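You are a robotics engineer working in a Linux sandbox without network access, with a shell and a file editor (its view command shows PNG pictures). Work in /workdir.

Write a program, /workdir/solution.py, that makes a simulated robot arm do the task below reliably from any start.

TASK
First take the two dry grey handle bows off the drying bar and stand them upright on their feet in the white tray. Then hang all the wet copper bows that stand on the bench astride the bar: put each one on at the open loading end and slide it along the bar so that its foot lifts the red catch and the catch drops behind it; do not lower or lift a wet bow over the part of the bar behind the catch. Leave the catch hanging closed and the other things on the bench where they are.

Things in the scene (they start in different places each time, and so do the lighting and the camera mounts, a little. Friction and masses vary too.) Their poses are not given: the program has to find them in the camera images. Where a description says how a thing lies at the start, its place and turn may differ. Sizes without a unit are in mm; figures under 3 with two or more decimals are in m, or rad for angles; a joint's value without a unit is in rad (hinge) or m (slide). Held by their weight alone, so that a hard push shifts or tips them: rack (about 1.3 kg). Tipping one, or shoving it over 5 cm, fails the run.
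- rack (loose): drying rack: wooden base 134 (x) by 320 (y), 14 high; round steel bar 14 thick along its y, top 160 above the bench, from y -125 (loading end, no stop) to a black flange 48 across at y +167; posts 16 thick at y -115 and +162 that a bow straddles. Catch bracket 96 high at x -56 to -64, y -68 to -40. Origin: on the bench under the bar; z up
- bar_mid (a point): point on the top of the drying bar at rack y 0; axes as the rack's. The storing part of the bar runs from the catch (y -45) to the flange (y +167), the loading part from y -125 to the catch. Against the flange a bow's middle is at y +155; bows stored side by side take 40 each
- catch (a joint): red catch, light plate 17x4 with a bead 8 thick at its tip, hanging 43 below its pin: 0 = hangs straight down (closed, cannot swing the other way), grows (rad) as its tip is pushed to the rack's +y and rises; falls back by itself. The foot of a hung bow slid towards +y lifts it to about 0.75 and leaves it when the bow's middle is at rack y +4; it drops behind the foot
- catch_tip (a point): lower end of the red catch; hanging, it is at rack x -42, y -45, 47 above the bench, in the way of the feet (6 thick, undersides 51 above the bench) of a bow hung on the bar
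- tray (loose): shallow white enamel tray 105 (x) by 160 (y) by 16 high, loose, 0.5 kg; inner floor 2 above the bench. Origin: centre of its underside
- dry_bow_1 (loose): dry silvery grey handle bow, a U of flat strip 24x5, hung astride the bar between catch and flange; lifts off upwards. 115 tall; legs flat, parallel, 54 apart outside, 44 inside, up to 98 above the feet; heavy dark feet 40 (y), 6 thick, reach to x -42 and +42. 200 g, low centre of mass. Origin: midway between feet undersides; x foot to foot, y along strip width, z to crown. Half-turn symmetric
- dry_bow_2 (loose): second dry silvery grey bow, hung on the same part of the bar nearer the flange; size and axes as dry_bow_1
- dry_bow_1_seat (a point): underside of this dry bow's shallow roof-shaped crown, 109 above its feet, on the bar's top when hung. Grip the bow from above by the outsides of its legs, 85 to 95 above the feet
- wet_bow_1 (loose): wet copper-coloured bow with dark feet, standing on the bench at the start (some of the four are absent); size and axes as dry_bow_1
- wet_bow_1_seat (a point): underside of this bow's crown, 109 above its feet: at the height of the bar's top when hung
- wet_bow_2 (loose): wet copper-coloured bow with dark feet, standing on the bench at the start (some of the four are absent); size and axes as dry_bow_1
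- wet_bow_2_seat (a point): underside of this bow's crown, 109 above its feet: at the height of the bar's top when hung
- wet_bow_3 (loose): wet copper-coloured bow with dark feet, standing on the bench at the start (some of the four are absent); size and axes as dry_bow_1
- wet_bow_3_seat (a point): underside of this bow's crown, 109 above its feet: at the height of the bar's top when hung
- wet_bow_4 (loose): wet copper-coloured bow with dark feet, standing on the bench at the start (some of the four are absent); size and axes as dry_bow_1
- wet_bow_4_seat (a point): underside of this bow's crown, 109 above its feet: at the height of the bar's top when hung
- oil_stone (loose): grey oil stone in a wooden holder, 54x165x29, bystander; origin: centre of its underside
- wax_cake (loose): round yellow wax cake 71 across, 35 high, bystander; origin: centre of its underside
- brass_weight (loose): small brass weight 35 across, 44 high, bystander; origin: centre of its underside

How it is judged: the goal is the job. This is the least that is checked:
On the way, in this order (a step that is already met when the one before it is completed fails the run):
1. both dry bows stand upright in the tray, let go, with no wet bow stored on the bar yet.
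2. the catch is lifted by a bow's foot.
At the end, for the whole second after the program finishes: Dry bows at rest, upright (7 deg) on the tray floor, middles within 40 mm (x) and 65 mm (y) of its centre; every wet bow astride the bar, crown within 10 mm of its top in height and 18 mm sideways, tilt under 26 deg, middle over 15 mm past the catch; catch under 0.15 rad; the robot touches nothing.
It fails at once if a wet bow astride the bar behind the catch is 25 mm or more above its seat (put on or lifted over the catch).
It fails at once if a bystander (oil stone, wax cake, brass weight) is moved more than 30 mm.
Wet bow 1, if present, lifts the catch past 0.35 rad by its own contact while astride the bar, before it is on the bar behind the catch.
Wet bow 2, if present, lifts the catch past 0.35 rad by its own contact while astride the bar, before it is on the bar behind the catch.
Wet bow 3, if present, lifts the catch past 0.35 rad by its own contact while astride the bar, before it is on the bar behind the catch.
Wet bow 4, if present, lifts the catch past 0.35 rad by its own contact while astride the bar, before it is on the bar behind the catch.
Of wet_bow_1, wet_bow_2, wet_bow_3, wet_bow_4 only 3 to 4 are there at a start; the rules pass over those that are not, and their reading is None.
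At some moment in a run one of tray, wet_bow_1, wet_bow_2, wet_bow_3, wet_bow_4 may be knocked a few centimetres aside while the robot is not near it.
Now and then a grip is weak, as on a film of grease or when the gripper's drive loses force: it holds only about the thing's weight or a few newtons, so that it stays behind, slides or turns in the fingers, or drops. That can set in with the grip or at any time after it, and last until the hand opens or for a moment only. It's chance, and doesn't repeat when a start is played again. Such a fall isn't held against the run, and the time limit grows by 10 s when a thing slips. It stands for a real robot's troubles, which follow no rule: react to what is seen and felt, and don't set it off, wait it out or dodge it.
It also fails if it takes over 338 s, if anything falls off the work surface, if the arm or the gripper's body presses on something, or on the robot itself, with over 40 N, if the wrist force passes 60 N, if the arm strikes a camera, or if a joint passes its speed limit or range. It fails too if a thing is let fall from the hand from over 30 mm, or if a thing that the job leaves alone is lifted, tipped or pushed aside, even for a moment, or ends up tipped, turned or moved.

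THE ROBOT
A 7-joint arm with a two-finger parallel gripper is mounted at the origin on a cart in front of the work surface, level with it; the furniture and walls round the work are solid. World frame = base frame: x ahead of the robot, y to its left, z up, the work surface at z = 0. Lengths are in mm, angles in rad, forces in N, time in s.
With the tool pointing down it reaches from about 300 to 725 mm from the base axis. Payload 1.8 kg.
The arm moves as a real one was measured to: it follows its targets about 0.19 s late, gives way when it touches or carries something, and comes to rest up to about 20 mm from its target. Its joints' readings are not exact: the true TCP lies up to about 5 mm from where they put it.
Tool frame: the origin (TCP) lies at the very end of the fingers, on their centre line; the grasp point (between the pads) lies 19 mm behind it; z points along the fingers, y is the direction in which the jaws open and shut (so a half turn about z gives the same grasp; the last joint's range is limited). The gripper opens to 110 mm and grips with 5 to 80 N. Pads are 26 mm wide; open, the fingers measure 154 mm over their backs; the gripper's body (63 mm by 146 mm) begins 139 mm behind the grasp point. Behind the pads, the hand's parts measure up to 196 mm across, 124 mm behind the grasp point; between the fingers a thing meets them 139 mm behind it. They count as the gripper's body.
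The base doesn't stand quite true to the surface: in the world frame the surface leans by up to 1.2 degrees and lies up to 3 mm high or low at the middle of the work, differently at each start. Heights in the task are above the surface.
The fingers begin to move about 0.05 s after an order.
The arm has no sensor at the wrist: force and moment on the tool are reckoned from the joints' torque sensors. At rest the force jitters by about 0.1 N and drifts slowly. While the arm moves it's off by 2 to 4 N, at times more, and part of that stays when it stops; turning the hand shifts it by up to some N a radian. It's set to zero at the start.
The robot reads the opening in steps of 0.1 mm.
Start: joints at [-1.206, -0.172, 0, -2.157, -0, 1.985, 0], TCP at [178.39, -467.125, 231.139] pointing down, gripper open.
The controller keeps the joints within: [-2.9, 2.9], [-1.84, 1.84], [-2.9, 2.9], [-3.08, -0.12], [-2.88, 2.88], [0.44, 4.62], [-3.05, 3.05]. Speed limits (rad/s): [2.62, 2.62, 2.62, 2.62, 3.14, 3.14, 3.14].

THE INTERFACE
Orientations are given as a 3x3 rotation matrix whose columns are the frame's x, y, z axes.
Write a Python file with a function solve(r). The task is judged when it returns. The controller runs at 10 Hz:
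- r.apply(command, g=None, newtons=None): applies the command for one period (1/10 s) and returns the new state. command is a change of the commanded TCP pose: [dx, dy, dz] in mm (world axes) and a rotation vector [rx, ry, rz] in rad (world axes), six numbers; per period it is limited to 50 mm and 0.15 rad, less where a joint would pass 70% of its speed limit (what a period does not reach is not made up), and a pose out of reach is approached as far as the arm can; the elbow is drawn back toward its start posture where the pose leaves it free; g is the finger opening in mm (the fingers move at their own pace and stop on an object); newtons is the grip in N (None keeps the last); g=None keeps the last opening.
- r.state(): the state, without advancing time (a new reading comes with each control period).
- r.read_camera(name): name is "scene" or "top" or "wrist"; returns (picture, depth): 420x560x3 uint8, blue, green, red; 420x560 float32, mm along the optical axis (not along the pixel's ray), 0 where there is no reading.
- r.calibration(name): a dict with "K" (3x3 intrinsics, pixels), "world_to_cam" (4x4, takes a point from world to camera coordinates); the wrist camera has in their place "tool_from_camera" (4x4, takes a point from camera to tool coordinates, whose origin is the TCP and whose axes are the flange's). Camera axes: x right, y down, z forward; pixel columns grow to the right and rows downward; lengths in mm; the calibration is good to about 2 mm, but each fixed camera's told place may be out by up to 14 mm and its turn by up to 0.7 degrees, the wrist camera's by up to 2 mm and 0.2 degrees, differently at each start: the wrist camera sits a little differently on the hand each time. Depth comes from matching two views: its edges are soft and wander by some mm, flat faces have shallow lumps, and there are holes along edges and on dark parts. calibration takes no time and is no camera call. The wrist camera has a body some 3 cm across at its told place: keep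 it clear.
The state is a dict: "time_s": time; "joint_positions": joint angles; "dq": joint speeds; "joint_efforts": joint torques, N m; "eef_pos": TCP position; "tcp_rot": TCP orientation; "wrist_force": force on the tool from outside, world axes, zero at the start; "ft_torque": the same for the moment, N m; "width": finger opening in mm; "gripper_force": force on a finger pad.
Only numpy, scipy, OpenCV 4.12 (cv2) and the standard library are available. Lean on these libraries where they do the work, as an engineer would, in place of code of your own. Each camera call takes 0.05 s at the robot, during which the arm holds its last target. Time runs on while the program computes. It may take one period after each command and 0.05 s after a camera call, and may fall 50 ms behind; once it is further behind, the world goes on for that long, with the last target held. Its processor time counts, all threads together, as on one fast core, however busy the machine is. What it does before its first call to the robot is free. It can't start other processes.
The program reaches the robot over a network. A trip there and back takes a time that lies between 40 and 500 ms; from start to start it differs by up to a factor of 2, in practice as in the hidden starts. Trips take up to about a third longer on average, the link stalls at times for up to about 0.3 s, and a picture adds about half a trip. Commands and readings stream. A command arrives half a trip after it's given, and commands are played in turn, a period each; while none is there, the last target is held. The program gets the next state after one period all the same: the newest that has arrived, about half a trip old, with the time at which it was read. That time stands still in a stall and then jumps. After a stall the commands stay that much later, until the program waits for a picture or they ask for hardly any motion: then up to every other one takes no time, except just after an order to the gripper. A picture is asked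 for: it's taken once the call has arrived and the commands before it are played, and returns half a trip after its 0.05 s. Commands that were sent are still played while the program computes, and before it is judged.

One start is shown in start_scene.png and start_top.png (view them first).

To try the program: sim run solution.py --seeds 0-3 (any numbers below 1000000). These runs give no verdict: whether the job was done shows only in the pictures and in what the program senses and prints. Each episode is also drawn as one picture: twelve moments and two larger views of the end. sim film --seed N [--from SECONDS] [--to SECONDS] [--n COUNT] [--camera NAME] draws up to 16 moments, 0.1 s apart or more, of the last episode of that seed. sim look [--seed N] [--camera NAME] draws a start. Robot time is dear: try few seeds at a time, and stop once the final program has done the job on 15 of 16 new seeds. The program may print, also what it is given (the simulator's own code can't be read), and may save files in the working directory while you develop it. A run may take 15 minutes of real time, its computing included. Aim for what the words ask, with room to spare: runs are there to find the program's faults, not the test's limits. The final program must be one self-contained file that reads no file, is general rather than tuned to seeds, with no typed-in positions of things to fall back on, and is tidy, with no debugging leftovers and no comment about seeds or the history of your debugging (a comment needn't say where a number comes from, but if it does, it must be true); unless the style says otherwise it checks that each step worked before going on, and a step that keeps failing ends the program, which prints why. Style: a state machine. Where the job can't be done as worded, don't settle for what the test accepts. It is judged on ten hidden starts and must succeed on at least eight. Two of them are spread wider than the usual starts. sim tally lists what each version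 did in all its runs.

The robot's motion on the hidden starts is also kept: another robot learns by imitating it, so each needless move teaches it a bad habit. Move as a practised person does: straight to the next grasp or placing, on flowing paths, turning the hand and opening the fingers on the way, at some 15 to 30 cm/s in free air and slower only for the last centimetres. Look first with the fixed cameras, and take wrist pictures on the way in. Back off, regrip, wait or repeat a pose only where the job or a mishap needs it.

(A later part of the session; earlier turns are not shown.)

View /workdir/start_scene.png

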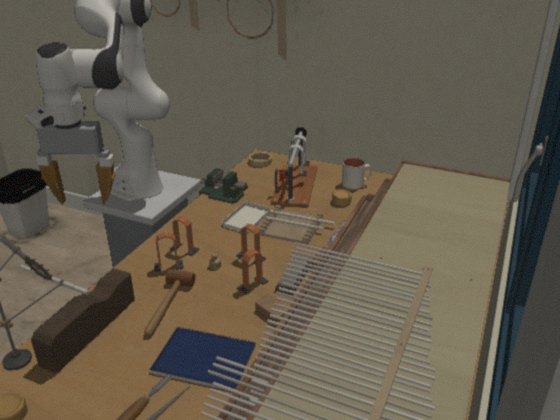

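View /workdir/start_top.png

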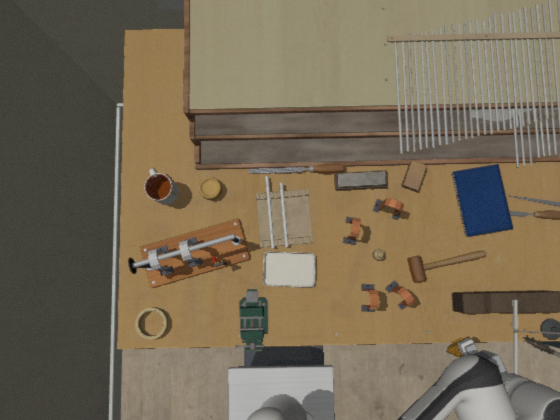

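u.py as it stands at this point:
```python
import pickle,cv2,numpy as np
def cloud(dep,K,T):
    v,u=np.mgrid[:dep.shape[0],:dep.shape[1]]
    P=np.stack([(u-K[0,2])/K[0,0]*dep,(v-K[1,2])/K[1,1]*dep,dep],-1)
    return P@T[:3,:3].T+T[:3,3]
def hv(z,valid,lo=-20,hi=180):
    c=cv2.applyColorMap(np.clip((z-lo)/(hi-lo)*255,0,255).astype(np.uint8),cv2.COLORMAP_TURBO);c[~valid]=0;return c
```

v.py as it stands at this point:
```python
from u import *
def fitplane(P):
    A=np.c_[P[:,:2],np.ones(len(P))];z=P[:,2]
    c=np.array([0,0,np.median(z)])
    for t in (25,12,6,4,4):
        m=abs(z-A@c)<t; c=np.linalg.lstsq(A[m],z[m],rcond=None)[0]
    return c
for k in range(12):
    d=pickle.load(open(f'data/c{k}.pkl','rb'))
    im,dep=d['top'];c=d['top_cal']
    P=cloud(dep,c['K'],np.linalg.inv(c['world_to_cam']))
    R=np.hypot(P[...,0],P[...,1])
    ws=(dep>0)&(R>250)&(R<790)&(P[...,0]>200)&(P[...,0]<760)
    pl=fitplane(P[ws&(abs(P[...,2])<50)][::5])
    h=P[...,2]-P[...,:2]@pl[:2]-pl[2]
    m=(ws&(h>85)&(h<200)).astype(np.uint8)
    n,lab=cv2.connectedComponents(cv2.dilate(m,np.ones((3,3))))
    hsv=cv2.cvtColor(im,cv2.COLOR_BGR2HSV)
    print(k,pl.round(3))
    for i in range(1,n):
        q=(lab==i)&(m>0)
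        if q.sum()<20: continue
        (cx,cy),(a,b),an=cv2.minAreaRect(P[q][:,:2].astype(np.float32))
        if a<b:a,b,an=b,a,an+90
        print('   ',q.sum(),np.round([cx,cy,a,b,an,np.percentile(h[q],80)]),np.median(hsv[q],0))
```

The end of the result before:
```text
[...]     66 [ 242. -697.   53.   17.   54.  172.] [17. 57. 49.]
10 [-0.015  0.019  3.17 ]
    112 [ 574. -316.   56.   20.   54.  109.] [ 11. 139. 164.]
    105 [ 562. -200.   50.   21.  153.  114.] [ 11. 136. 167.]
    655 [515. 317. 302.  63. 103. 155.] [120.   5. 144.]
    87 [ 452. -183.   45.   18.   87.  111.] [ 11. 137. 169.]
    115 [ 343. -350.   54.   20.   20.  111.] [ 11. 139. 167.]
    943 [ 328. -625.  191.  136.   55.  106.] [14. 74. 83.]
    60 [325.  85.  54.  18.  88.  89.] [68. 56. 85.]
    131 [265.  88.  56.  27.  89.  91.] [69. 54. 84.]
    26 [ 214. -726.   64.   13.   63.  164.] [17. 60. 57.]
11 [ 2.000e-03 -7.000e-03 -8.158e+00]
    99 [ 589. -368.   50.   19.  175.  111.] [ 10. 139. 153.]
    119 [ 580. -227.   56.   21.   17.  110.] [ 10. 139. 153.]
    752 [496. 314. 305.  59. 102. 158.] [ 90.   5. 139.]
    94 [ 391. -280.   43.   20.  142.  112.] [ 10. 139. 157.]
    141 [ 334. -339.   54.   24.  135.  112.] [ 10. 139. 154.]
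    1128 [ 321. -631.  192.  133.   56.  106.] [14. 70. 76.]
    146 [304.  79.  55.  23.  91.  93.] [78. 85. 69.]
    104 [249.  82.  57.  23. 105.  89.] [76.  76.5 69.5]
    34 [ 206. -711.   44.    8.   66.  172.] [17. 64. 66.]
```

```bash
cd /workdir; cat > ex.py <<'E'
import numpy as np, pickle
from scipy.spatial.transform import Rotation as Ro
def Rz(y): c,s=np.cos(y),np.sin(y); return np.array([[c,s,0],[s,-c,0],[0,0,-1.]])
def solve(r):
    log=[];pics=[]
    top=r.read_camera('top')
    s=r.state(); st={'p':np.array([178.39,-467.125,231.139]),'y':-1.206}
    def step(p,y,g=None,n=None):
        s=r.apply(np.r_[p-st['p'],0,0,y-st['y']],g,n); st['p']=p;st['y']=y
        log.append((p,y,s))
    def go(p,y,T,g=None,hold=8):
        p=np.array(p,float);p0,y0=st['p'],st['y'];n=int(T*10)
        for i in range(1,n+1):
            t=i/n;t=t*t*(3-2*t);step(p0+(p-p0)*t,y0+(y-y0)*t,g)
        for i in range(hold):step(p,y,g)
    def pic():
        a=r.state();w=r.read_camera('wrist');b=r.state();pics.append((w,a,b,len(log)))
    ya=np.radians(101)
    go([480,-100,280],0.3,2.5,hold=0)
    go([505,330,290],ya,2.5,85);pic()
    go([500,360,230],ya,1);pic()
    go([540,170,230],ya,1.5);pic()
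    go([540,175,230],ya,.5);
    go([540,180,230],ya,.5);
    go([545,180,230],ya,.5);
    go([545,180,235],ya,.5);
    go([450,-45,260],1.5,2);pic()
    go([450,-45,150],1.5,1);pic()
    go([450,-45,230],1.5,1,hold=0)
    go([591,-209,200],np.radians(8),2);pic()
    go([591,-209,150],np.radians(8),1);pic()
    go([409,-296,180],np.radians(-6),2,54,hold=15);pic()
    pickle.dump(dict(log=log,pics=pics,top=top,tc=r.calibration('top'),wc=r.calibration('wrist')),open('data/e0.pkl','wb'))
E
sim run ex.py --seeds 0; ls pics; cat > v.py <<'E'
from u import *
from scipy.spatial.transform import Rotation as Ro
def Rz(y): c,s=np.cos(y),np.sin(y); return np.array([[c,s,0],[s,-c,0],[0,0,-1.]])
np.set_printoptions(suppress=True,precision=1,linewidth=200)
d=pickle.load(open('data/e0.pkl','rb'))
for i,(p,y,s) in enumerate(d['log']):
    print(i,round(s['time_s'],2),p,s['eef_pos']-p,np.degrees(Ro.from_matrix(s['tcp_rot']@Rz(y).T).as_rotvec()),s['wrist_force'],s['width'])
ims=[]
for (im,dep),a,b,n in d['pics']:
    print(n,a['time_s'],b['time_s'],b['eef_pos']-a['eef_pos'])
    T=np.eye(4);T[:3,:3]=b['tcp_rot'];T[:3,3]=b['eef_pos']
    P=cloud(dep,d['wc']['K'],T@d['wc']['tool_from_camera'])
    ims.append(np.hstack([im,hv(P[...,2],dep>0)]))
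cv2.imwrite('a.png',np.vstack([np.hstack(ims[i:i+2]) for i in range(0,8,2)]))
E
python3 v.py
```

View /workdir/a.png

```text
seed 0: ran (33.83 s)
  peaks (forces smoothed over 0.04 s; joint_speed as a share of its limit): {'wrist_N': 0.92, 'joint_speed': 0.26}
seed 0 drawn, picture: /workdir/pics/film_13_0.png
1 run
film_13_0.png
0 0.32 [ 179.8 -465.4  231.4] [-2.5  1.  -4.4] [ 0.5  0.2 -0.4] [-0.1 -0.1  0. ] 110.49
1 0.42 [ 183.9 -460.5  232. ] [-6.5 -3.9 -5. ] [ 0.5  0.2 -1.6] [-0.1 -0.1  0. ] 110.49
2 0.53 [ 190.4 -452.5  233.1] [-13.  -11.8  -6.1] [ 0.5  0.2 -3.4] [-0.1 -0.1 -0.1] 110.49
3 0.62 [ 199.1 -441.9  234.5] [-21.6 -22.4  -7.5] [ 0.5  0.2 -5.9] [-0.3 -0.3  0. ] 110.49
4 0.72 [ 209.8 -428.9  236.2] [-31.1 -34.8  -9.3] [ 0.5  0.2 -8.8] [-1.  -0.2 -0.2] 110.49
5 0.83 [ 222.2 -413.8  238.2] [-38.3 -46.8 -12.2] [  0.5   0.4 -11.2] [-1.5 -0.3  0.7] 110.49
6 0.91 [ 236.1 -396.9  240.5] [-46.6 -59.8 -15. ] [  0.5   0.5 -13.9] [-1.2 -0.9 -0.3] 110.49
7 1.05 [ 251.3 -378.4  242.9] [-48.9 -67.4 -17.1] [  0.5   0.6 -15.2] [-0.9 -0.6 -0.7] 110.49
8 1.14 [ 267.5 -358.6  245.6] [-55.5 -77.1 -18.4] [  0.3   0.8 -17.2] [-1.4 -0.8 -1.3] 110.49
9 1.23 [ 284.6 -337.9  248.3] [-62.6 -86.4 -19.2] [  0.2   1.  -19.2] [-1.  -1.1 -0.8] 110.49
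10 1.31 [ 302.2 -316.4  251.2] [-68.6 -94.3 -19.7] [  0.1   1.1 -21. ] [-2.7 -0.7  0.2] 110.49
11 1.43 [ 320.2 -294.6  254.1] [-66.8 -92.9 -18.8] [  0.    1.1 -20.9] [-2.4  0.2 -0.6] 110.49
12 1.51 [ 338.2 -272.6  257. ] [-72.3 -99.7 -19.3] [ -0.    1.1 -22.7] [-2.2 -0.2 -0.8] 110.49
13 1.61 [ 356.2 -250.7  259.9] [ -73.  -100.3  -19.1] [ -0.1   1.  -23. ] [-2.5 -0.1 -1.2] 110.49
14 1.71 [ 373.8 -229.2  262.8] [-73.  -99.7 -19. ] [ -0.2   1.  -23.1] [-3.5 -0.6 -0.9] 110.49
15 1.84 [ 390.9 -208.5  265.6] [-66.4 -90.4 -17.8] [ -0.3   0.9 -21.2] [-3.6 -0.7 -0.8] 110.49
16 1.94 [ 407.1 -188.7  268.2] [-65.  -87.6 -17.7] [ -0.5   0.8 -20.8] [-2.7  0.  -0.7] 110.49
17 2.01 [ 422.3 -170.2  270.7] [-69.2 -91.3 -19. ] [ -0.6   0.7 -21.9] [-4.  -0.2 -1.1] 110.49
18 2.14 [ 436.2 -153.3  272.9] [-63.  -79.5 -20. ] [ -0.7   0.6 -19.3] [-4.1 -0.8 -2.7] 110.49
19 2.23 [ 448.6 -138.2  274.9] [-63.4 -77.  -20.3] [ -0.9   0.5 -18.9] [-5.5 -1.2 -1.5] 110.49
20 2.34 [ 459.3 -125.2  276.6] [-57.8 -66.3 -17.8] [ -1.2   0.2 -16.6] [-4.7 -1.4 -1.7] 110.49
21 2.41 [ 468.  -114.6  278.1] [-57.4 -64.3 -16.6] [ -1.3   0.1 -16.1] [-5.5 -1.6 -1.7] 110.49
22 2.51 [ 474.5 -106.7  279.1] [-50.4 -54.4 -14.3] [ -1.4  -0.1 -13.9] [-4.9 -2.5 -1.5] 110.49
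23 2.62 [ 478.6 -101.7  279.8] [-39.8 -40.7 -12.3] [ -1.3  -0.3 -10.8] [-4.6 -2.1 -0.9] 110.49
24 2.73 [ 480. -100.  280.] [-29.1 -27.4 -10.9] [-1.  -0.3 -7.8] [-5.2 -2.8 -1.5] 110.49
25 2.81 [480.1 -98.  280. ] [-22.  -20.6 -10.3] [-0.8 -0.4 -6.2] [-5.3 -2.7 -1.1] 110.49
26 2.94 [480.5 -92.2 280.2] [-12.2 -14.1  -9.5] [-0.4 -0.4 -4.7] [-4.2 -2.4 -0.4] 110.49
27 3.01 [481.  -82.9 280.4] [ -9.  -19.1  -9.4] [-0.3 -0.4 -5.6] [-4.8 -2.3 -0.8] 110.49
28 3.11 [481.7 -70.5 280.7] [ -6.1 -27.1  -9.5] [-0.1 -0.3 -7.2] [-3.7 -2.3 -1.3] 91.94800000000001
29 3.23 [482.6 -55.3 281. ] [ -5.1 -38.7 -10. ] [ 0.1 -0.2 -9.3] [-4.1 -3.8 -0.9] 85.47099999999999
30 3.34 [483.6 -37.6 281.5] [ -5.5 -51.6 -10.3] [  0.2  -0.2 -11.6] [-5.  -4.1 -0.6] 85.09
31 3.41 [484.8 -17.7 281.9] [ -6.1 -66.5 -10.7] [  0.2  -0.1 -14.3] [-5.6 -4.3 -0.6] 84.963
32 3.54 [486.    3.9 282.4] [ -5.5 -73.  -11.4] [  0.3  -0.  -15.6] [-6.  -3.3 -0.7] 84.963
33 3.62 [487.4  27.1 283. ] [ -5.7 -85.1 -12. ] [  0.3   0.  -18. ] [-5.8 -4.8 -1.7] 84.963
34 3.73 [488.8  51.4 283.5] [ -5.4 -89.7 -12.5] [  0.2   0.1 -18.9] [-5.1 -4.  -1.8] 84.963
35 3.85 [490.3  76.5 284.1] [ -5.6 -92.5 -12.8] [  0.2   0.1 -19.4] [-5.7 -5.6 -0.2] 84.963
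36 3.92 [491.8 102.1 284.7] [  -6.4 -102.4  -12.8] [  0.1   0.1 -21.3] [-5.9 -4.5 -0.6] 84.963
37 4.03 [493.2 127.9 285.3] [  -7.5 -105.7  -12.2] [  0.  -0. -22.] [-5.2 -3.7 -0.6] 84.963
38 4.13 [494.7 153.5 285.9] [  -9.  -105.3  -11.1] [ -0.1  -0.2 -21.9] [-4.5 -5.8 -0.5] 84.963
39 4.2 [496.2 178.6 286.5] [ -10.4 -113.9  -10.7] [ -0.1  -0.3 -23.7] [-5.2 -4.7 -0.5] 84.963
40 4.34 [497.6 202.9 287. ] [ -11.3 -101.5   -9.6] [  0.1  -0.4 -21.4] [-5.9 -6.  -2. ] 84.963
41 4.43 [499.  226.1 287.6] [ -12.2 -100.5   -9.6] [  0.3  -0.4 -21.4] [-4.7 -5.4 -1.1] 84.963
42 4.54 [500.2 247.7 288.1] [-12.9 -94.3  -9.5] [  0.4  -0.4 -20.3] [-4.6 -6.4  0.1] 84.963
43 4.63 [501.4 267.6 288.5] [-13.3 -91.6  -9.5] [  0.5  -0.4 -19.7] [-5.4 -6.5 -0.5] 84.963
44 4.73 [502.4 285.3 289. ] [-13.4 -85.6  -9.5] [  0.5  -0.4 -18.4] [-4.5 -6.7 -0.4] 84.963
45 4.84 [503.3 300.5 289.3] [-13.2 -76.3  -9.2] [  0.4  -0.4 -16.5] [-4.  -7.1 -0.5] 84.963
46 4.91 [504.  312.9 289.6] [-13.3 -74.4  -9.2] [  0.4  -0.3 -16. ] [-4.1 -7.  -1.1] 84.963
47 5.04 [504.5 322.2 289.8] [-12.4 -57.4  -9. ] [  0.4  -0.3 -12.6] [-3.4 -7.4 -0.3] 84.963
48 5.13 [504.9 328.  290. ] [-11.7 -47.2  -8.8] [  0.4  -0.3 -10.5] [-3.7 -7.8 -0.6] 84.963
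49 5.24 [505. 330. 290.] [-10.6 -32.6  -8.7] [ 0.4 -0.2 -7.6] [-3.5 -7.7 -0.3] 84.963
50 5.34 [505. 330. 290.] [ -9.6 -19.7  -8.6] [ 0.4 -0.1 -5.1] [-3.4 -7.  -1. ] 84.963
51 5.4 [505. 330. 290.] [ -9.2 -13.4  -8.6] [ 0.4 -0.  -3.9] [-2.9 -7.2 -0.8] 84.963
52 5.53 [505. 330. 290.] [-8.2 -3.  -8.7] [ 0.5  0.1 -2. ] [-2.7 -8.  -0.9] 84.963
53 5.64 [505. 330. 290.] [-7.1  0.6 -8.8] [ 0.5  0.2 -1.4] [-3.2 -7.7 -0.9] 84.963
54 5.73 [505. 330. 290.] [-6.   0.9 -8.8] [ 0.5  0.2 -1.1] [-2.9 -8.2 -0.7] 84.963
55 5.83 [505. 330. 290.] [-5.   0.2 -8.6] [ 0.5  0.2 -1.1] [-3.2 -7.6 -1. ] 84.963
56 5.92 [505. 330. 290.] [-4.2 -0.7 -8.3] [ 0.4  0.2 -1. ] [-2.9 -7.5 -1. ] 84.963
57 6.03 [505. 330. 290.] [-3.7 -1.2 -8.1] [ 0.3  0.1 -1. ] [-3.  -7.3 -1.1] 84.963
58 6.5 [504.9 330.8 288.3] [-2.9 -2.4 -6.7] [ 0.1  0.  -0.9] [-2.9 -7.  -1. ] 84.963
59 6.6 [504.5 333.1 283.8] [-2.5 -4.7 -2.1] [ 0.1 -0.  -0.9] [-2.9 -7.1 -1. ] 84.963
60 6.69 [503.9 336.5 277. ] [-1.9 -8.1  4.6] [ 0.1 -0.  -0.9] [-2.9 -7.  -1. ] 84.963
61 6.78 [503.2 340.6 268.9] [ -1.2 -12.2  12.6] [ 0.  -0.  -0.9] [-3.  -7.1 -0.8] 84.963
62 6.9 [502.5 345.  260. ] [ -1.  -16.   20.2] [-0.1  0.1 -0.8] [-2.8 -7.1  0. ] 84.963
63 6.99 [501.8 349.4 251.1] [ -1.4 -19.2  26.7] [-0.2  0.3 -0.7] [-2.7 -7.2 -0.2] 84.963
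64 7.07 [501.1 353.5 243. ] [ -2.1 -21.8  31.8] [-0.3  0.5 -0.5] [-2.9 -7.5 -0.2] 84.963
65 7.2 [500.5 356.9 236.2] [ -3.1 -20.8  30.7] [-0.4  0.9 -0.1] [-2.4 -6.6  0.4] 84.963
66 7.28 [500.1 359.2 231.7] [ -3.1 -19.3  28.5] [-0.4  1.   0.2] [-1.8 -7.2  0. ] 84.963
67 7.4 [500. 360. 230.] [ -3.7 -14.6  19.4] [-0.4  1.2  0.6] [-2.1 -8.1 -0.1] 84.963
68 7.5 [500. 360. 230.] [ -4.6 -10.2  10.3] [-0.4  1.3  0.7] [-1.4 -7.7 -0.3] 84.963
69 7.6 [500. 360. 230.] [-5.4 -6.6  2.8] [-0.4  1.4  0.7] [-1.1 -7.  -0.7] 84.963
70 7.68 [500. 360. 230.] [-5.9 -4.5 -1.8] [-0.4  1.4  0.7] [-1.4 -6.7 -0.7] 84.963
71 7.79 [500. 360. 230.] [-6.1 -3.3 -4.8] [-0.5  1.4  0.8] [-1.1 -6.2 -1. ] 84.963
72 7.89 [500. 360. 230.] [-5.7 -3.4 -5.2] [-0.5  1.4  0.7] [-1.2 -6.6 -0.2] 84.963
73 8.0 [500. 360. 230.] [-5.  -3.8 -5.3] [-0.5  1.3  0.7] [-1.4 -6.5 -0.5] 84.963
74 8.1 [500. 360. 230.] [-4.6 -4.3 -5.4] [-0.6  1.3  0.6] [-1.2 -6.1 -0.5] 84.963
75 8.19 [500. 360. 230.] [-4.4 -4.6 -5.6] [-0.7  1.2  0.6] [-1.3 -6.3 -0.4] 84.963
76 8.62 [500.5 357.6 230. ] [-4.3 -2.7 -5.9] [-0.9  1.1  0.6] [-1.7 -6.4 -0.2] 84.963
77 8.74 [501.9 350.8 230. ] [-5.8  4.1 -5.9] [-0.9  1.1  0.6] [-1.7 -6.3 -0.1] 84.963
78 8.85 [504.2 340.2 230. ] [-7.9 14.5 -6. ] [-0.9  1.1  0.6] [-1.7 -6.1 -0.2] 84.963
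79 8.95 [507.  326.7 230. ] [-10.1  27.2  -6. ] [-0.9  1.   0.5] [-2.3 -6.1 -0.1] 84.963
80 9.07 [510.4 310.7 230. ] [-11.4  39.9  -6.3] [-1.   1.   0.1] [-3.2 -6.4 -0.2] 84.963
81 9.16 [514.1 293.1 230. ] [-12.2  52.1  -7.1] [-1.1  1.  -0.3] [-2.7 -5.9 -0.4] 84.963
82 9.26 [518.  274.5 230. ] [-12.5  62.1  -8. ] [-1.3  1.  -0.5] [-3.1 -5.9  0.6] 84.963
83 9.36 [522.  255.5 230. ] [-12.6  68.8  -8.6] [-1.5  0.9 -0.5] [-1.8 -5.1 -0.3] 84.963
84 9.45 [525.9 236.9 230. ] [-12.6  73.1  -8.7] [-1.7  0.9 -0.5] [-3.4 -6.  -0.7] 84.963
85 9.56 [529.6 219.3 230. ] [-11.3  70.8  -8.2] [-1.8  0.9 -0.6] [-3.  -6.7 -0.8] 84.963
86 9.62 [533.  203.3 230. ] [-11.7  73.6  -7.8] [-1.8  0.9 -0.6] [-2.8 -6.6 -0.3] 84.963
87 9.76 [535.8 189.8 230. ] [-9.  60.2 -7.1] [-1.8  1.  -0.7] [-2.6 -7.7 -0.5] 84.963
88 9.82 [538.1 179.2 230. ] [-8.8 57.7 -6.9] [-1.8  1.  -0.7] [-2.3 -7.4  0.3] 84.963
89 9.95 [539.5 172.4 230. ] [-6.3 41.7 -6.7] [-1.8  1.1 -0.8] [-2.7 -7.8  0.9] 84.963
90 10.03 [540. 170. 230.] [-4.8 31.9 -6.7] [-1.7  1.1 -0.8] [-3.9 -7.5 -0.5] 84.963
91 10.14 [540. 170. 230.] [-2.3 15.5 -6.8] [-1.7  1.2 -0.8] [-2.2 -6.2  0.3] 84.963
92 10.25 [540. 170. 230.] [-0.7  4.2 -6.8] [-1.7  1.2 -0.8] [-2.3 -7.4 -0.2] 84.963
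93 10.36 [540. 170. 230.] [ 0.1 -2.6 -6.9] [-1.6  1.2 -0.7] [-2.4 -7.9  0.3] 84.963
94 10.43 [540. 170. 230.] [ 0.2 -4.5 -6.9] [-1.6  1.2 -0.7] [-2.3 -7.3 -0.1] 84.963
95 10.56 [540. 170. 230.] [-0.2 -4.7 -7. ] [-1.6  1.2 -0.7] [-2.5 -6.8 -0.1] 84.963
96 10.66 [540. 170. 230.] [-0.3 -4.6 -7.1] [-1.6  1.2 -0.6] [-2.2 -6.9  0. ] 84.963
97 10.72 [540. 170. 230.] [-0.3 -4.6 -7.2] [-1.6  1.2 -0.6] [-2.4 -6.8  0.1] 84.963
98 10.86 [540. 170. 230.] [-0.3 -4.6 -7.2] [-1.6  1.2 -0.6] [-2.4 -6.6  0.2] 84.963
99 11.3 [540.  170.5 230. ] [-0.3 -5.1 -7.3] [-1.5  1.2 -0.6] [-2.5 -6.7  0. ] 84.963
100 11.39 [540.  171.8 230. ] [-0.3 -6.4 -7.3] [-1.5  1.2 -0.7] [-2.6 -6.7  0.1] 84.963
101 11.47 [540.  173.2 230. ] [-0.3 -7.8 -7.3] [-1.5  1.2 -0.6] [-2.6 -6.7 -0.1] 84.963
102 11.59 [540.  174.5 230. ] [-0.3 -9.  -7.2] [-1.5  1.2 -0.6] [-2.5 -6.7  0.1] 84.963
103 11.69 [540. 175. 230.] [-0.3 -9.2 -7.3] [-1.5  1.2 -0.6] [-2.5 -6.9  0. ] 84.963
104 11.8 [540. 175. 230.] [-0.5 -8.4 -7.2] [-1.5  1.2 -0.6] [-2.1 -7.1 -0.1] 84.963
105 11.9 [540. 175. 230.] [-0.8 -7.2 -7.2] [-1.5  1.2 -0.4] [-1.8 -7.5 -0.4] 84.963
106 11.95 [540. 175. 230.] [-0.9 -6.6 -7.2] [-1.5  1.2 -0.4] [-1.6 -7.5 -0.4] 84.963
107 12.08 [540. 175. 230.] [-1.2 -5.6 -7.2] [-1.5  1.2 -0.3] [-1.8 -7.7 -0.5] 84.963
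108 12.19 [540. 175. 230.] [-1.3 -5.4 -7.2] [-1.5  1.2 -0.3] [-1.7 -7.8 -0.6] 84.963
109 12.3 [540. 175. 230.] [-1.2 -5.4 -7.2] [-1.5  1.2 -0.3] [-1.8 -7.8 -0.6] 84.963
110 12.39 [540. 175. 230.] [-1.3 -5.4 -7.2] [-1.5  1.2 -0.3] [-1.7 -7.8 -0.6] 84.963
111 12.47 [540. 175. 230.] [-1.3 -5.4 -7.2] [-1.5  1.2 -0.3] [-1.7 -7.8 -0.6] 84.963
112 12.55 [540.  175.5 230. ] [-1.3 -5.9 -7.2] [-1.5  1.2 -0.3] [-1.6 -7.8 -0.5] 84.963
113 12.68 [540.  176.8 230. ] [-1.3 -7.  -7.2] [-1.5  1.2 -0.2] [-1.6 -7.8 -0.6] 84.963
114 12.77 [540.  178.2 230. ] [-1.4 -8.4 -7.2] [-1.5  1.2 -0.2] [-1.6 -7.7 -0.5] 84.963
115 12.89 [540.  179.5 230. ] [-1.4 -9.5 -7.2] [-1.5  1.2 -0.2] [-1.5 -7.8 -0.5] 84.963
116 12.98 [540. 180. 230.] [-1.5 -9.7 -7.2] [-1.5  1.2 -0.2] [-1.4 -8.  -0.5] 84.963
117 13.1 [540. 180. 230.] [-1.7 -8.7 -7.2] [-1.5  1.2 -0.1] [-1.3 -7.9 -0.5] 84.963
118 13.16 [540. 180. 230.] [-1.9 -8.  -7.2] [-1.4  1.2 -0. ] [-1.4 -8.  -0.3] 84.963
119 13.3 [540. 180. 230.] [-2.3 -6.4 -7.2] [-1.4  1.1  0.1] [-1.7 -8.5 -0.6] 84.963
120 13.38 [540. 180. 230.] [-2.4 -6.  -7.1] [-1.4  1.1  0.2] [-2.  -8.3 -0.4] 84.963
121 13.5 [540. 180. 230.] [-2.5 -5.7 -7.2] [-1.4  1.1  0.2] [-2.3 -8.3 -0.4] 84.963
122 13.6 [540. 180. 230.] [-2.5 -5.7 -7.2] [-1.4  1.1  0.2] [-2.4 -8.3 -0.2] 84.963
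123 13.68 [540. 180. 230.] [-2.5 -5.7 -7.2] [-1.4  1.1  0.2] [-2.3 -8.3 -0.4] 84.963
124 13.81 [540. 180. 230.] [-2.5 -5.7 -7.2] [-1.4  1.1  0.2] [-2.3 -8.3 -0.4] 84.963
125 13.88 [540.5 180.  230. ] [-3.  -5.7 -7.1] [-1.4  1.1  0.2] [-2.2 -8.3 -0.4] 84.963
126 14.0 [541.8 180.  230. ] [-4.2 -5.7 -7.2] [-1.4  1.1  0.2] [-2.3 -8.3 -0.4] 84.963
127 14.09 [543.2 180.  230. ] [-5.7 -5.7 -7.1] [-1.4  1.1  0.2] [-2.3 -8.3 -0.4] 84.963
128 14.17 [544.5 180.  230. ] [-6.9 -5.7 -7.2] [-1.4  1.1  0.2] [-2.3 -8.3 -0.3] 84.963
129 14.28 [545. 180. 230.] [-7.4 -5.7 -7.1] [-1.4  1.1  0.2] [-2.4 -8.3 -0.3] 84.963
130 14.4 [545. 180. 230.] [-7.2 -5.6 -7.1] [-1.4  1.1  0.2] [-2.4 -8.4 -0.3] 84.963
131 14.51 [545. 180. 230.] [-6.9 -5.6 -7. ] [-1.4  1.1  0.2] [-2.5 -8.3 -0.1] 84.963
132 14.58 [545. 180. 230.] [-6.7 -5.8 -7. ] [-1.4  1.   0.2] [-2.6 -8.3 -0.5] 84.963
133 14.7 [545. 180. 230.] [-6.5 -6.  -7. ] [-1.4  1.   0.1] [-2.6 -8.2 -0.5] 84.963
134 14.79 [545. 180. 230.] [-6.5 -6.1 -7. ] [-1.4  1.   0.1] [-2.6 -8.2 -0.6] 84.963
135 14.9 [545. 180. 230.] [-6.4 -6.2 -6.9] [-1.4  1.   0.1] [-2.7 -8.2 -0.5] 84.963
136 15.0 [545. 180. 230.] [-6.4 -6.2 -7. ] [-1.4  1.   0.1] [-2.7 -8.2 -0.6] 84.963
137 15.1 [545. 180. 230.] [-6.5 -6.2 -7. ] [-1.4  1.   0.1] [-2.6 -8.1 -0.6] 84.963
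138 15.21 [545.  180.  230.5] [-6.5 -6.2 -7.5] [-1.4  1.   0.1] [-2.7 -8.2 -0.6] 84.963
139 15.3 [545.  180.  231.8] [-6.4 -6.1 -8.7] [-1.4  1.   0.1] [-2.6 -8.2 -0.5] 84.963
140 15.38 [545.  180.  233.2] [ -6.4  -6.2 -10.2] [-1.4  1.   0.1] [-2.7 -8.2 -0.5] 84.963
141 15.49 [545.  180.  234.5] [ -6.4  -6.2 -11.4] [-1.4  1.   0.1] [-2.7 -8.2 -0.6] 84.963
142 15.56 [545. 180. 235.] [ -6.4  -6.2 -11.9] [-1.4  1.   0.1] [-2.8 -8.3 -0.5] 84.963
143 15.7 [545. 180. 235.] [ -6.4  -6.3 -11.9] [-1.4  1.   0.1] [-2.7 -8.1 -0.6] 84.963
144 15.8 [545. 180. 235.] [ -6.   -6.1 -11.4] [-1.3  0.9  0.1] [-2.8 -8.  -1. ] 84.963
145 15.88 [545. 180. 235.] [ -5.5  -6.  -10.9] [-1.3  0.9  0.1] [-3.1 -7.8 -0.8] 84.963
146 16.0 [545. 180. 235.] [ -4.8  -5.8 -10.1] [-1.3  0.8  0.1] [-3.1 -7.4 -0.9] 84.963
147 16.1 [545. 180. 235.] [-4.5 -5.8 -9.8] [-1.3  0.8  0.1] [-3.  -7.3 -0.9] 84.963
148 16.19 [545. 180. 235.] [-4.5 -5.7 -9.8] [-1.3  0.8  0.1] [-3.1 -7.3 -1. ] 84.963
149 16.3 [545. 180. 235.] [-4.5 -5.7 -9.8] [-1.3  0.8  0.1] [-3.2 -7.4 -1. ] 84.963
150 16.39 [545. 180. 235.] [-4.5 -5.7 -9.8] [-1.3  0.8  0.1] [-3.3 -7.4 -0.9] 84.963
151 16.48 [544.3 178.4 235.2] [ -3.8  -4.1 -10. ] [-1.3  0.8  0.2] [-3.2 -7.3 -1. ] 84.963
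152 16.59 [542.3 173.7 235.7] [ -1.8   0.6 -10.5] [-1.3  0.8  0.5] [-3.2 -7.4 -1. ] 84.963
153 16.69 [539.2 166.3 236.5] [  1.2   7.9 -11.3] [-1.3  0.8  1. ] [-3.2 -7.3 -1. ] 84.963
154 16.8 [535.1 156.6 237.6] [  5.4  17.5 -12.3] [-1.3  0.8  1.6] [-3.2 -7.2 -1.1] 84.963
155 16.9 [530.2 144.8 238.9] [ 10.7  28.2 -13.7] [-1.3  0.8  2.3] [-2.8 -7.  -0.8] 84.963
156 16.99 [524.5 131.4 240.4] [ 17.2  39.2 -14.7] [-1.2  0.7  3. ] [-2.7 -7.  -1. ] 84.963
157 17.1 [518.2 116.6 242. ] [ 24.2  48.5 -14.9] [-1.2  0.7  3.4] [-2.1 -6.  -0.2] 84.963
158 17.18 [511.6 100.8 243.8] [ 29.8  57.7 -15.6] [-1.2  0.7  3.8] [-2.4 -5.8 -0.8] 84.963
159 17.27 [504.6  84.3 245.6] [ 34.   64.5 -16. ] [-1.2  0.7  4.1] [-1.8 -6.8 -0.8] 84.963
160 17.38 [497.5  67.5 247.5] [ 36.7  68.5 -16.1] [-1.1  0.8  4.1] [-2.3 -7.2 -0.8] 84.963
161 17.47 [490.4  50.7 249.4] [ 38.8  72.1 -16.1] [-1.   0.8  4.3] [-3.1 -8.4 -1.1] 84.963
162 17.59 [483.4  34.2 251.2] [ 38.   69.1 -15.1] [-0.9  0.8  4. ] [-3.8 -6.8 -2.5] 84.963
163 17.68 [476.8  18.4 253. ] [ 39.1  71.5 -15. ] [-0.7  0.8  4.1] [-3.9 -6.9 -1.8] 84.963
164 17.78 [470.5   3.6 254.6] [ 37.8  68.7 -14.3] [-0.4  0.8  3.8] [-3.7 -5.3 -0.3] 84.963
165 17.91 [464.8  -9.8 256.1] [ 34.7  62.2 -13.4] [-0.1  0.7  3.2] [-2.7 -6.  -1.3] 84.963
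166 17.99 [459.9 -21.6 257.4] [ 33.7  60.9 -13.1] [0.1 0.7 3. ] [-2.5 -6.1  0.3] 84.963
167 18.1 [455.8 -31.3 258.5] [ 30.   53.7 -12.3] [0.3 0.7 2.5] [-2.7 -6.2  0.3] 84.963
168 18.2 [452.7 -38.7 259.3] [ 26.4  46.3 -11.4] [0.3 0.6 2. ] [-3.5 -6.7 -1.2] 84.963
169 18.3 [450.7 -43.4 259.8] [ 22.1  37.5 -10.3] [0.4 0.6 1.4] [-2.4 -7.2 -0.7] 84.963
170 18.38 [450. -45. 260.] [18.6 30.2 -9.4] [0.4 0.6 0.9] [-3.4 -7.4 -0.5] 84.963
171 18.5 [450. -45. 260.] [12.6 17.9 -8. ] [0.4 0.5 0.1] [-3.1 -7.2  0.4] 84.963
172 18.6 [450. -45. 260.] [ 9.  10.8 -7.1] [ 0.5  0.5 -0.4] [-3.  -7.2  0. ] 84.963
173 18.68 [450. -45. 260.] [ 7.   7.1 -6.7] [ 0.5  0.4 -0.6] [-3.7 -6.4 -0.2] 84.963
174 18.76 [450. -45. 260.] [ 5.9  5.4 -6.5] [ 0.5  0.4 -0.8] [-3.8 -6.3 -0.6] 84.963
175 18.88 [450. -45. 260.] [ 4.9  4.3 -6.6] [ 0.5  0.4 -0.9] [-3.4 -6.4 -0.8] 84.963
176 18.99 [450. -45. 260.] [ 4.5  3.8 -6.9] [ 0.5  0.4 -0.9] [-3.1 -6.6 -0.8] 84.963
177 19.09 [450. -45. 260.] [ 4.3  3.4 -7.1] [ 0.5  0.4 -0.9] [-2.9 -6.7 -0.7] 84.963
178 19.18 [450. -45. 260.] [ 4.2  3.2 -7.1] [ 0.4  0.5 -0.8] [-3.  -6.3 -0.7] 84.963
179 19.73 [450.  -45.  256.9] [ 3.9  1.4 -3.8] [ 0.1  0.5 -0.8] [-2.9 -5.9 -0.5] 84.963
180 19.82 [450.  -45.  248.6] [3.9 1.4 4.5] [ 0.1  0.5 -0.8] [-2.9 -5.9 -0.5] 84.963
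181 19.93 [450.  -45.  236.2] [ 3.8  1.4 16.7] [ 0.1  0.5 -0.8] [-2.7 -6.  -0.2] 84.963
182 20.0 [450.  -45.  221.3] [ 3.2  1.3 31.1] [ 0.   0.6 -0.8] [-2.8 -5.9 -0. ] 84.963
183 20.07 [450. -45. 205.] [ 2.2  1.2 46.2] [ 0.   0.7 -0.7] [-2.4 -5.8  0.5] 84.963
184 20.2 [450.  -45.  188.7] [-1.4  1.3 56.6] [-0.   1.2 -0.7] [-2.8 -6.1  1. ] 84.963
185 20.32 [450.  -45.  173.8] [-3.2  1.2 60.7] [-0.   1.2 -0.7] [-3.2 -6.9  1.2] 84.963
186 20.43 [450.  -45.  161.4] [-4.2  1.1 58.2] [-0.1  1.1 -0.7] [-2.6 -7.5  0.3] 84.963
187 20.52 [450.  -45.  153.1] [-4.9  1.  50.3] [-0.1  1.1 -0.6] [-2.2 -7.4  0.2] 84.963
188 20.58 [450. -45. 150.] [-5.3  0.8 43.4] [-0.2  1.2 -0.6] [-2.5 -6.3  0.3] 84.963
189 20.73 [450. -45. 150.] [-6.2  0.5 20.8] [-0.3  1.3 -0.6] [-2.6 -6.  -0.2] 84.963
190 20.82 [450. -45. 150.] [-6.8  0.2  8.9] [-0.4  1.4 -0.6] [-3.9 -6.6  0.4] 84.963
191 20.9 [450. -45. 150.] [-7.3 -0.   1. ] [-0.4  1.5 -0.6] [-4.1 -6.7 -0.5] 84.963
192 21.02 [450. -45. 150.] [-7.7 -0.4 -4.4] [-0.5  1.6 -0.5] [-4.  -6.3 -0.2] 84.963
193 21.11 [450. -45. 150.] [-7.4 -0.6 -4.9] [-0.5  1.6 -0.5] [-4.2 -6.5  0.6] 84.963
194 21.23 [450. -45. 150.] [-6.9 -0.9 -4.8] [-0.6  1.5 -0.5] [-4.1 -6.4  0.4] 84.963
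195 21.32 [450. -45. 150.] [-6.7 -1.1 -4.7] [-0.6  1.5 -0.5] [-4.2 -6.2  0.4] 84.963
196 21.43 [450. -45. 150.] [-6.8 -1.2 -4.7] [-0.6  1.5 -0.5] [-4.1 -6.   0.4] 84.963
197 21.85 [450.  -45.  152.2] [-6.8 -1.8 -6.9] [-0.7  1.5 -0.5] [-4.  -5.8  0.1] 84.963
198 22.0 [450.  -45.  158.3] [ -6.8  -1.8 -12.9] [-0.8  1.5 -0.5] [-4.1 -5.7  0.2] 84.963
199 22.07 [450.  -45.  167.3] [ -6.8  -1.8 -21.9] [-0.8  1.5 -0.5] [-3.9 -5.8  0.2] 84.963
200 22.15 [450.  -45.  178.2] [ -6.8  -1.8 -32.8] [-0.8  1.5 -0.5] [-4.1 -5.7  0.1] 84.963
201 22.15 [450. -45. 190.] [ -6.8  -1.8 -44.6] [-0.8  1.5 -0.5] [-4.1 -5.7  0.1] 84.963
202 22.39 [450.  -45.  201.8] [ -3.7  -2.2 -52.3] [-0.8  1.  -0.5] [-4.  -5.7 -0.9] 84.963
203 22.46 [450.  -45.  212.7] [ -1.8  -2.3 -60.2] [-0.8  0.6 -0.5] [-3.6 -5.7 -0.4] 84.963
204 22.59 [450.  -45.  221.7] [ -0.8  -2.5 -64.7] [-0.8  0.4 -0.5] [-3.7 -6.3 -1.5] 84.963
205 22.69 [450.  -45.  227.8] [ -1.4  -2.5 -65.2] [-0.8  0.5 -0.5] [-3.5 -6.5 -2.5] 84.963
206 22.79 [450. -45. 230.] [ -1.3  -2.6 -58. ] [-0.9  0.6 -0.5] [-2.8 -5.9 -2.1] 84.963
207 22.89 [451.  -46.2 229.8] [ -1.7  -1.5 -45.8] [-0.9  0.5  0. ] [-3.1 -5.4 -1. ] 84.963
208 22.98 [453.9 -49.6 229.2] [ -4.2   1.9 -33.6] [-0.8  0.4  1.6] [-3.5 -7.  -0.4] 84.963
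209 23.09 [458.6 -55.  228.2] [ -8.6   7.2 -20.7] [-0.8  0.3  4.2] [-3.3 -8.2 -0.1] 84.963
210 23.17 [464.7 -62.1 226.9] [-14.6  14.4 -13. ] [-0.8  0.2  7.5] [-3.4 -7.2 -1. ] 84.963
211 23.29 [472.  -70.6 225.3] [-21.9  22.9  -5.5] [-0.8  0.1 11.6] [-4.3 -6.3 -0.7] 84.963
212 23.38 [480.5 -80.4 223.5] [-30.   32.2  -2.6] [-0.8  0.1 16.1] [-4.3 -6.  -1. ] 84.963
213 23.48 [489.7 -91.2 221.5] [-39.3  40.7  -0.4] [-0.7  0.1 20.6] [-4.1 -5.2 -0.6] 84.963
214 23.59 [ 499.6 -102.7  219.4] [-48.2  47.3   1.9] [-0.6  0.1 24.1] [-3.8 -6.4 -0.7] 84.963
215 23.67 [ 510.  -114.7  217.2] [-56.6  54.6   4.1] [-0.6  0.1 27.8] [-5.1 -6.5 -0.3] 84.963
216 23.77 [ 520.5 -127.   215. ] [-62.6  58.7   5.8] [-0.6  0.3 29.8] [-5.2 -6.1 -0.3] 84.963
217 23.85 [ 531.  -139.3  212.8] [-68.8  64.5   7.3] [-0.6  0.4 32.6] [-4.6 -5.5 -0.9] 84.963
218 23.98 [ 541.4 -151.3  210.6] [-69.8  63.7   7.4] [-0.5  0.6 32. ] [-5.2 -4.7 -1.4] 84.963
219 24.06 [ 551.3 -162.8  208.5] [-73.5  67.4   8.1] [-0.5  0.8 33.6] [-4.8 -5.3 -2. ] 84.963
220 24.06 [ 560.5 -173.6  206.5] [-82.8  78.2  10.1] [-0.4  0.8 38.8] [-4.8 -5.3 -2. ] 84.963
221 24.06 [ 569.  -183.4  204.7] [-91.2  88.   11.8] [-0.4  0.8 43.4] [-4.8 -5.3 -2. ] 84.963
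222 24.38 [ 576.3 -191.9  203.1] [-66.4  59.7   6.2] [-0.4  1.  29.2] [-5.4 -4.6  0.9] 84.963
223 24.49 [ 582.4 -199.   201.8] [-61.5  54.4   4.8] [-0.4  1.  27.2] [-6.6 -3.5 -0.2] 84.963
224 24.57 [ 587.1 -204.4  200.8] [-58.6  51.8   3.6] [-0.4  0.9 25.9] [-5.5 -1.9 -0.1] 84.963
225 24.66 [ 590.  -207.8  200.2] [-53.7  47.2   2.6] [-0.5  0.8 23.4] [-6.6 -2.   0.5] 84.963
226 24.77 [ 591. -209.  200.] [-43.3  36.6   0.7] [-0.6  0.6 18.2] [-6.6 -1.5 -0.3] 84.963
227 24.89 [ 591. -209.  200.] [-32.2  25.1  -1.5] [-0.7  0.3 13. ] [-6.7 -2.2 -0.8] 84.963
228 24.99 [ 591. -209.  200.] [-23.6  16.1  -3.6] [-0.8  0.1  9.1] [-4.9 -2.8 -0.5] 84.963
229 25.09 [ 591. -209.  200.] [-16.8   9.   -5.6] [-0.9  0.1  5.9] [-5.2 -2.2 -1. ] 84.963
230 25.19 [ 591. -209.  200.] [-11.7   3.8  -7.1] [-0.9  0.1  3.6] [-5.2 -1.8 -1.7] 84.963
231 25.29 [ 591. -209.  200.] [-8.2  0.8 -8.1] [-0.9  0.1  2.2] [-5.5 -2.  -0.8] 84.963
232 25.38 [ 591. -209.  200.] [-6.5 -0.7 -8.5] [-0.9  0.2  1.5] [-5.2 -1.6 -0.9] 84.963
233 25.49 [ 591. -209.  200.] [-5.6 -1.2 -8.3] [-0.9  0.2  1.2] [-5.3 -1.5 -0.6] 84.963
234 25.59 [ 591. -209.  200.] [-5.4 -1.3 -7.8] [-0.9  0.2  1.1] [-5.4 -1.6 -0.5] 84.963
235 26.22 [ 591.  -209.   198.6] [-5.4 -1.5 -5.9] [-0.8  0.2  0.9] [-5.3 -1.8 -0.2] 84.963
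236 26.32 [ 591.  -209.   194.8] [-5.4 -1.4 -2.1] [-0.8  0.2  0.9] [-5.3 -1.8 -0.2] 84.963
237 26.42 [ 591.  -209.   189.2] [-5.3 -1.4  3.5] [-0.8  0.2  0.9] [-5.3 -1.9 -0.2] 84.963
238 26.48 [ 591.  -209.   182.4] [-5.3 -1.4 10.2] [-0.8  0.2  0.9] [-5.3 -2.  -0. ] 84.963
239 26.61 [ 591. -209.  175.] [-5.5 -1.2 16.6] [-0.7  0.3  0.9] [-5.3 -2.4  0.2] 84.963
240 26.69 [ 591.  -209.   167.6] [-5.9 -0.9 22. ] [-0.7  0.4  0.9] [-5.4 -2.2  0.4] 84.963
241 26.8 [ 591.  -209.   160.8] [-6.9 -0.5 24.3] [-0.5  0.8  0.9] [-4.6 -2.9  0.8] 84.963
242 26.92 [ 591.  -209.   155.2] [-7.5 -0.3 23.1] [-0.4  1.2  0.9] [-5.2 -3.   0.4] 84.963
243 26.92 [ 591.  -209.   151.4] [-7.5 -0.3 26.9] [-0.4  1.2  0.9] [-5.2 -3.   0.4] 84.963
244 26.92 [ 591. -209.  150.] [-7.5 -0.3 28.3] [-0.4  1.2  0.9] [-5.2 -3.   0.4] 84.963
245 27.2 [ 591. -209.  150.] [-6.9 -0.5  7.1] [-0.3  1.5  0.9] [-4.6 -1.8 -0.1] 84.963
246 27.31 [ 591. -209.  150.] [-7.1 -0.4  1.6] [-0.2  1.6  0.9] [-4.  -1.9 -1.1] 84.963
247 27.41 [ 591. -209.  150.] [-7.  -0.4 -0.9] [-0.2  1.6  0.9] [-3.9 -1.7 -0.3] 84.963
248 27.52 [ 591. -209.  150.] [-6.9 -0.4 -2.4] [-0.2  1.5  0.9] [-4.  -1.6  0. ] 84.963
249 27.62 [ 591. -209.  150.] [-6.9 -0.3 -3.2] [-0.2  1.5  0.9] [-4.3 -1.5  0. ] 84.963
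250 27.71 [ 591. -209.  150.] [-6.9 -0.2 -3.3] [-0.2  1.5  0.9] [-4.3 -1.6  0.1] 84.963
251 27.79 [ 591. -209.  150.] [-6.8 -0.1 -3.3] [-0.2  1.4  0.9] [-4.4 -1.7  0. ] 84.963
252 27.91 [ 591. -209.  150.] [-6.7 -0.  -3.3] [-0.2  1.4  0.9] [-4.5 -1.7  0. ] 84.963
253 28.42 [ 589.7 -209.6  150.2] [-5.3  1.  -3.6] [-0.1  1.4  1. ] [-4.7 -1.7  0.1] 84.963
254 28.42 [ 585.9 -211.4  150.8] [-1.5  2.8 -4.2] [-0.1  1.4  1.3] [-4.7 -1.7  0.1] 84.963
255 28.42 [ 579.9 -214.3  151.8] [ 4.5  5.6 -5.2] [-0.1  1.4  1.7] [-4.7 -1.7  0.1] 84.963
256 28.73 [ 572.1 -218.   153.1] [12.4  9.5 -6.5] [-0.   1.4  2.3] [-4.5 -1.7  0. ] 84.963
257 28.81 [ 562.6 -222.6  154.7] [21.9 14.  -8.1] [-0.   1.4  3.1] [-4.5 -1.6  0.1] 84.963
258 28.96 [ 551.7 -227.8  156.5] [32.7 19.  -9.9] [-0.   1.4  3.9] [-4.4 -1.6  0.1] 57.403999999999996
259 29.07 [ 539.7 -233.5  158.5] [ 43.9  23.7 -12.4] [0.  1.4 4.6] [-4.1 -1.3  0.1] 54.356
260 29.16 [ 526.9 -239.6  160.6] [ 55.   27.7 -15.7] [0.  1.5 5.3] [-3.9 -1.7  0.1] 54.102
261 29.27 [ 513.6 -246.   162.8] [ 64.2  30.3 -19.3] [0.1 1.6 5.9] [-3.3 -1.5 -0.9] 53.975
262 29.36 [ 500.  -252.5  165. ] [ 72.1  32.8 -21.7] [0.2 1.7 6.4] [-3.5 -1.5 -0.7] 53.975
263 29.45 [ 486.4 -259.   167.2] [ 78.2  34.8 -22.9] [0.3 1.7 6.8] [-3.5 -1.6 -1.4] 53.975
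264 29.54 [ 473.1 -265.4  169.4] [ 82.5  36.3 -23.1] [0.4 1.7 7. ] [-4.6 -0.7 -1.1] 53.975
265 29.63 [ 460.3 -271.5  171.5] [ 84.8  36.9 -22.6] [0.4 1.7 7.1] [-4.  -1.4 -1.8] 53.975
266 29.77 [ 448.3 -277.2  173.5] [ 79.9  34.3 -20.8] [0.5 1.7 6.6] [-3.8 -0.7 -0.8] 53.975
267 29.87 [ 437.4 -282.4  175.3] [ 77.2  33.1 -20. ] [0.6 1.7 6.3] [-4.3 -0.6 -0.2] 53.975
268 29.93 [ 427.9 -287.   176.9] [ 77.6  33.5 -19.8] [0.6 1.7 6.2] [-4.5 -0.7 -0.2] 53.975
269 30.06 [ 420.1 -290.7  178.2] [ 68.3  29.8 -18.1] [0.8 1.7 5.3] [-3.6 -1.9 -0.4] 53.975
270 30.13 [ 414.1 -293.6  179.2] [ 64.1  28.4 -17.4] [0.9 1.6 4.9] [-3.7 -0.6  0.3] 53.975
271 30.15 [ 410.3 -295.4  179.8] [ 65.7  29.3 -17.6] [0.9 1.6 4.9] [-3.4 -0.8  0.2] 53.975
272 30.34 [ 409. -296.  180.] [ 43.2  20.4 -13.7] [1.2 1.5 2.8] [-3.1 -1.  -0.6] 53.975
273 30.43 [ 409. -296.  180.] [ 34.   16.8 -12. ] [1.3 1.4 1.9] [-2.7 -1.2 -0.5] 53.975
274 30.53 [ 409. -296.  180.] [ 23.3  12.4 -10.1] [1.3 1.3 1. ] [-3.5 -1.6 -0.2] 53.975
275 30.67 [ 409. -296.  180.] [12.5  8.2 -8.3] [1.3 1.3 0. ] [-3.7 -0.9  0. ] 53.975
276 30.77 [ 409. -296.  180.] [ 6.7  6.2 -7.2] [ 1.3  1.2 -0.4] [-4.1 -0.8  0.5] 53.975
277 30.85 [ 409. -296.  180.] [ 3.4  5.4 -6.7] [ 1.3  1.2 -0.7] [-3.5 -0.8  0.8] 53.975
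278 30.97 [ 409. -296.  180.] [ 1.2  5.2 -6.3] [ 1.3  1.1 -0.9] [-3.9 -1.   0.7] 53.975
279 31.06 [ 409. -296.  180.] [ 0.6  5.3 -6.3] [ 1.3  1.1 -0.9] [-3.6 -1.2  0.8] 53.975
280 31.17 [ 409. -296.  180.] [ 0.4  5.3 -6.6] [ 1.3  1.1 -0.9] [-3.4 -1.2  0.9] 53.975
281 31.27 [ 409. -296.  180.] [ 0.3  5.3 -6.8] [ 1.3  1.1 -0.9] [-3.3 -1.2  0.7] 53.975
282 31.35 [ 409. -296.  180.] [ 0.2  5.2 -6.8] [ 1.3  1.1 -0.9] [-3.3 -1.2  0.8] 53.975
283 31.43 [ 409. -296.  180.] [ 0.2  5.1 -6.8] [ 1.3  1.1 -0.9] [-3.3 -1.2  0.7] 53.975
284 31.57 [ 409. -296.  180.] [ 0.1  5.  -6.8] [ 1.3  1.2 -0.9] [-3.4 -1.2  0.8] 53.975
285 31.67 [ 409. -296.  180.] [ 0.1  4.9 -6.8] [ 1.3  1.2 -0.9] [-3.4 -1.2  0.8] 53.975
286 31.75 [ 409. -296.  180.] [ 0.   4.9 -6.8] [ 1.3  1.2 -0.9] [-3.4 -1.1  0.8] 53.975
287 31.81 [ 409. -296.  180.] [ 0.   4.9 -6.8] [ 1.2  1.2 -0.9] [-3.4 -1.1  0.9] 53.975
58 6.0333 6.3917 [ 0.6 -0.4 -0.2]
76 8.1917 8.5083 [ 0.5 -0.5 -0.3]
99 10.8583 11.1917 [ 0.  0. -0.]
179 19.175 19.6 [-0.3 -1.5  0.2]
197 21.425 21.7917 [ 0.  -0.5  0.1]
235 25.5917 26.1167 [ 0.  -0.2  0.5]
253 27.9083 28.3583 [ 0.2  0.4 -0. ]
288 31.8083 32.4333 [-0.3 -0.4  0. ]
```

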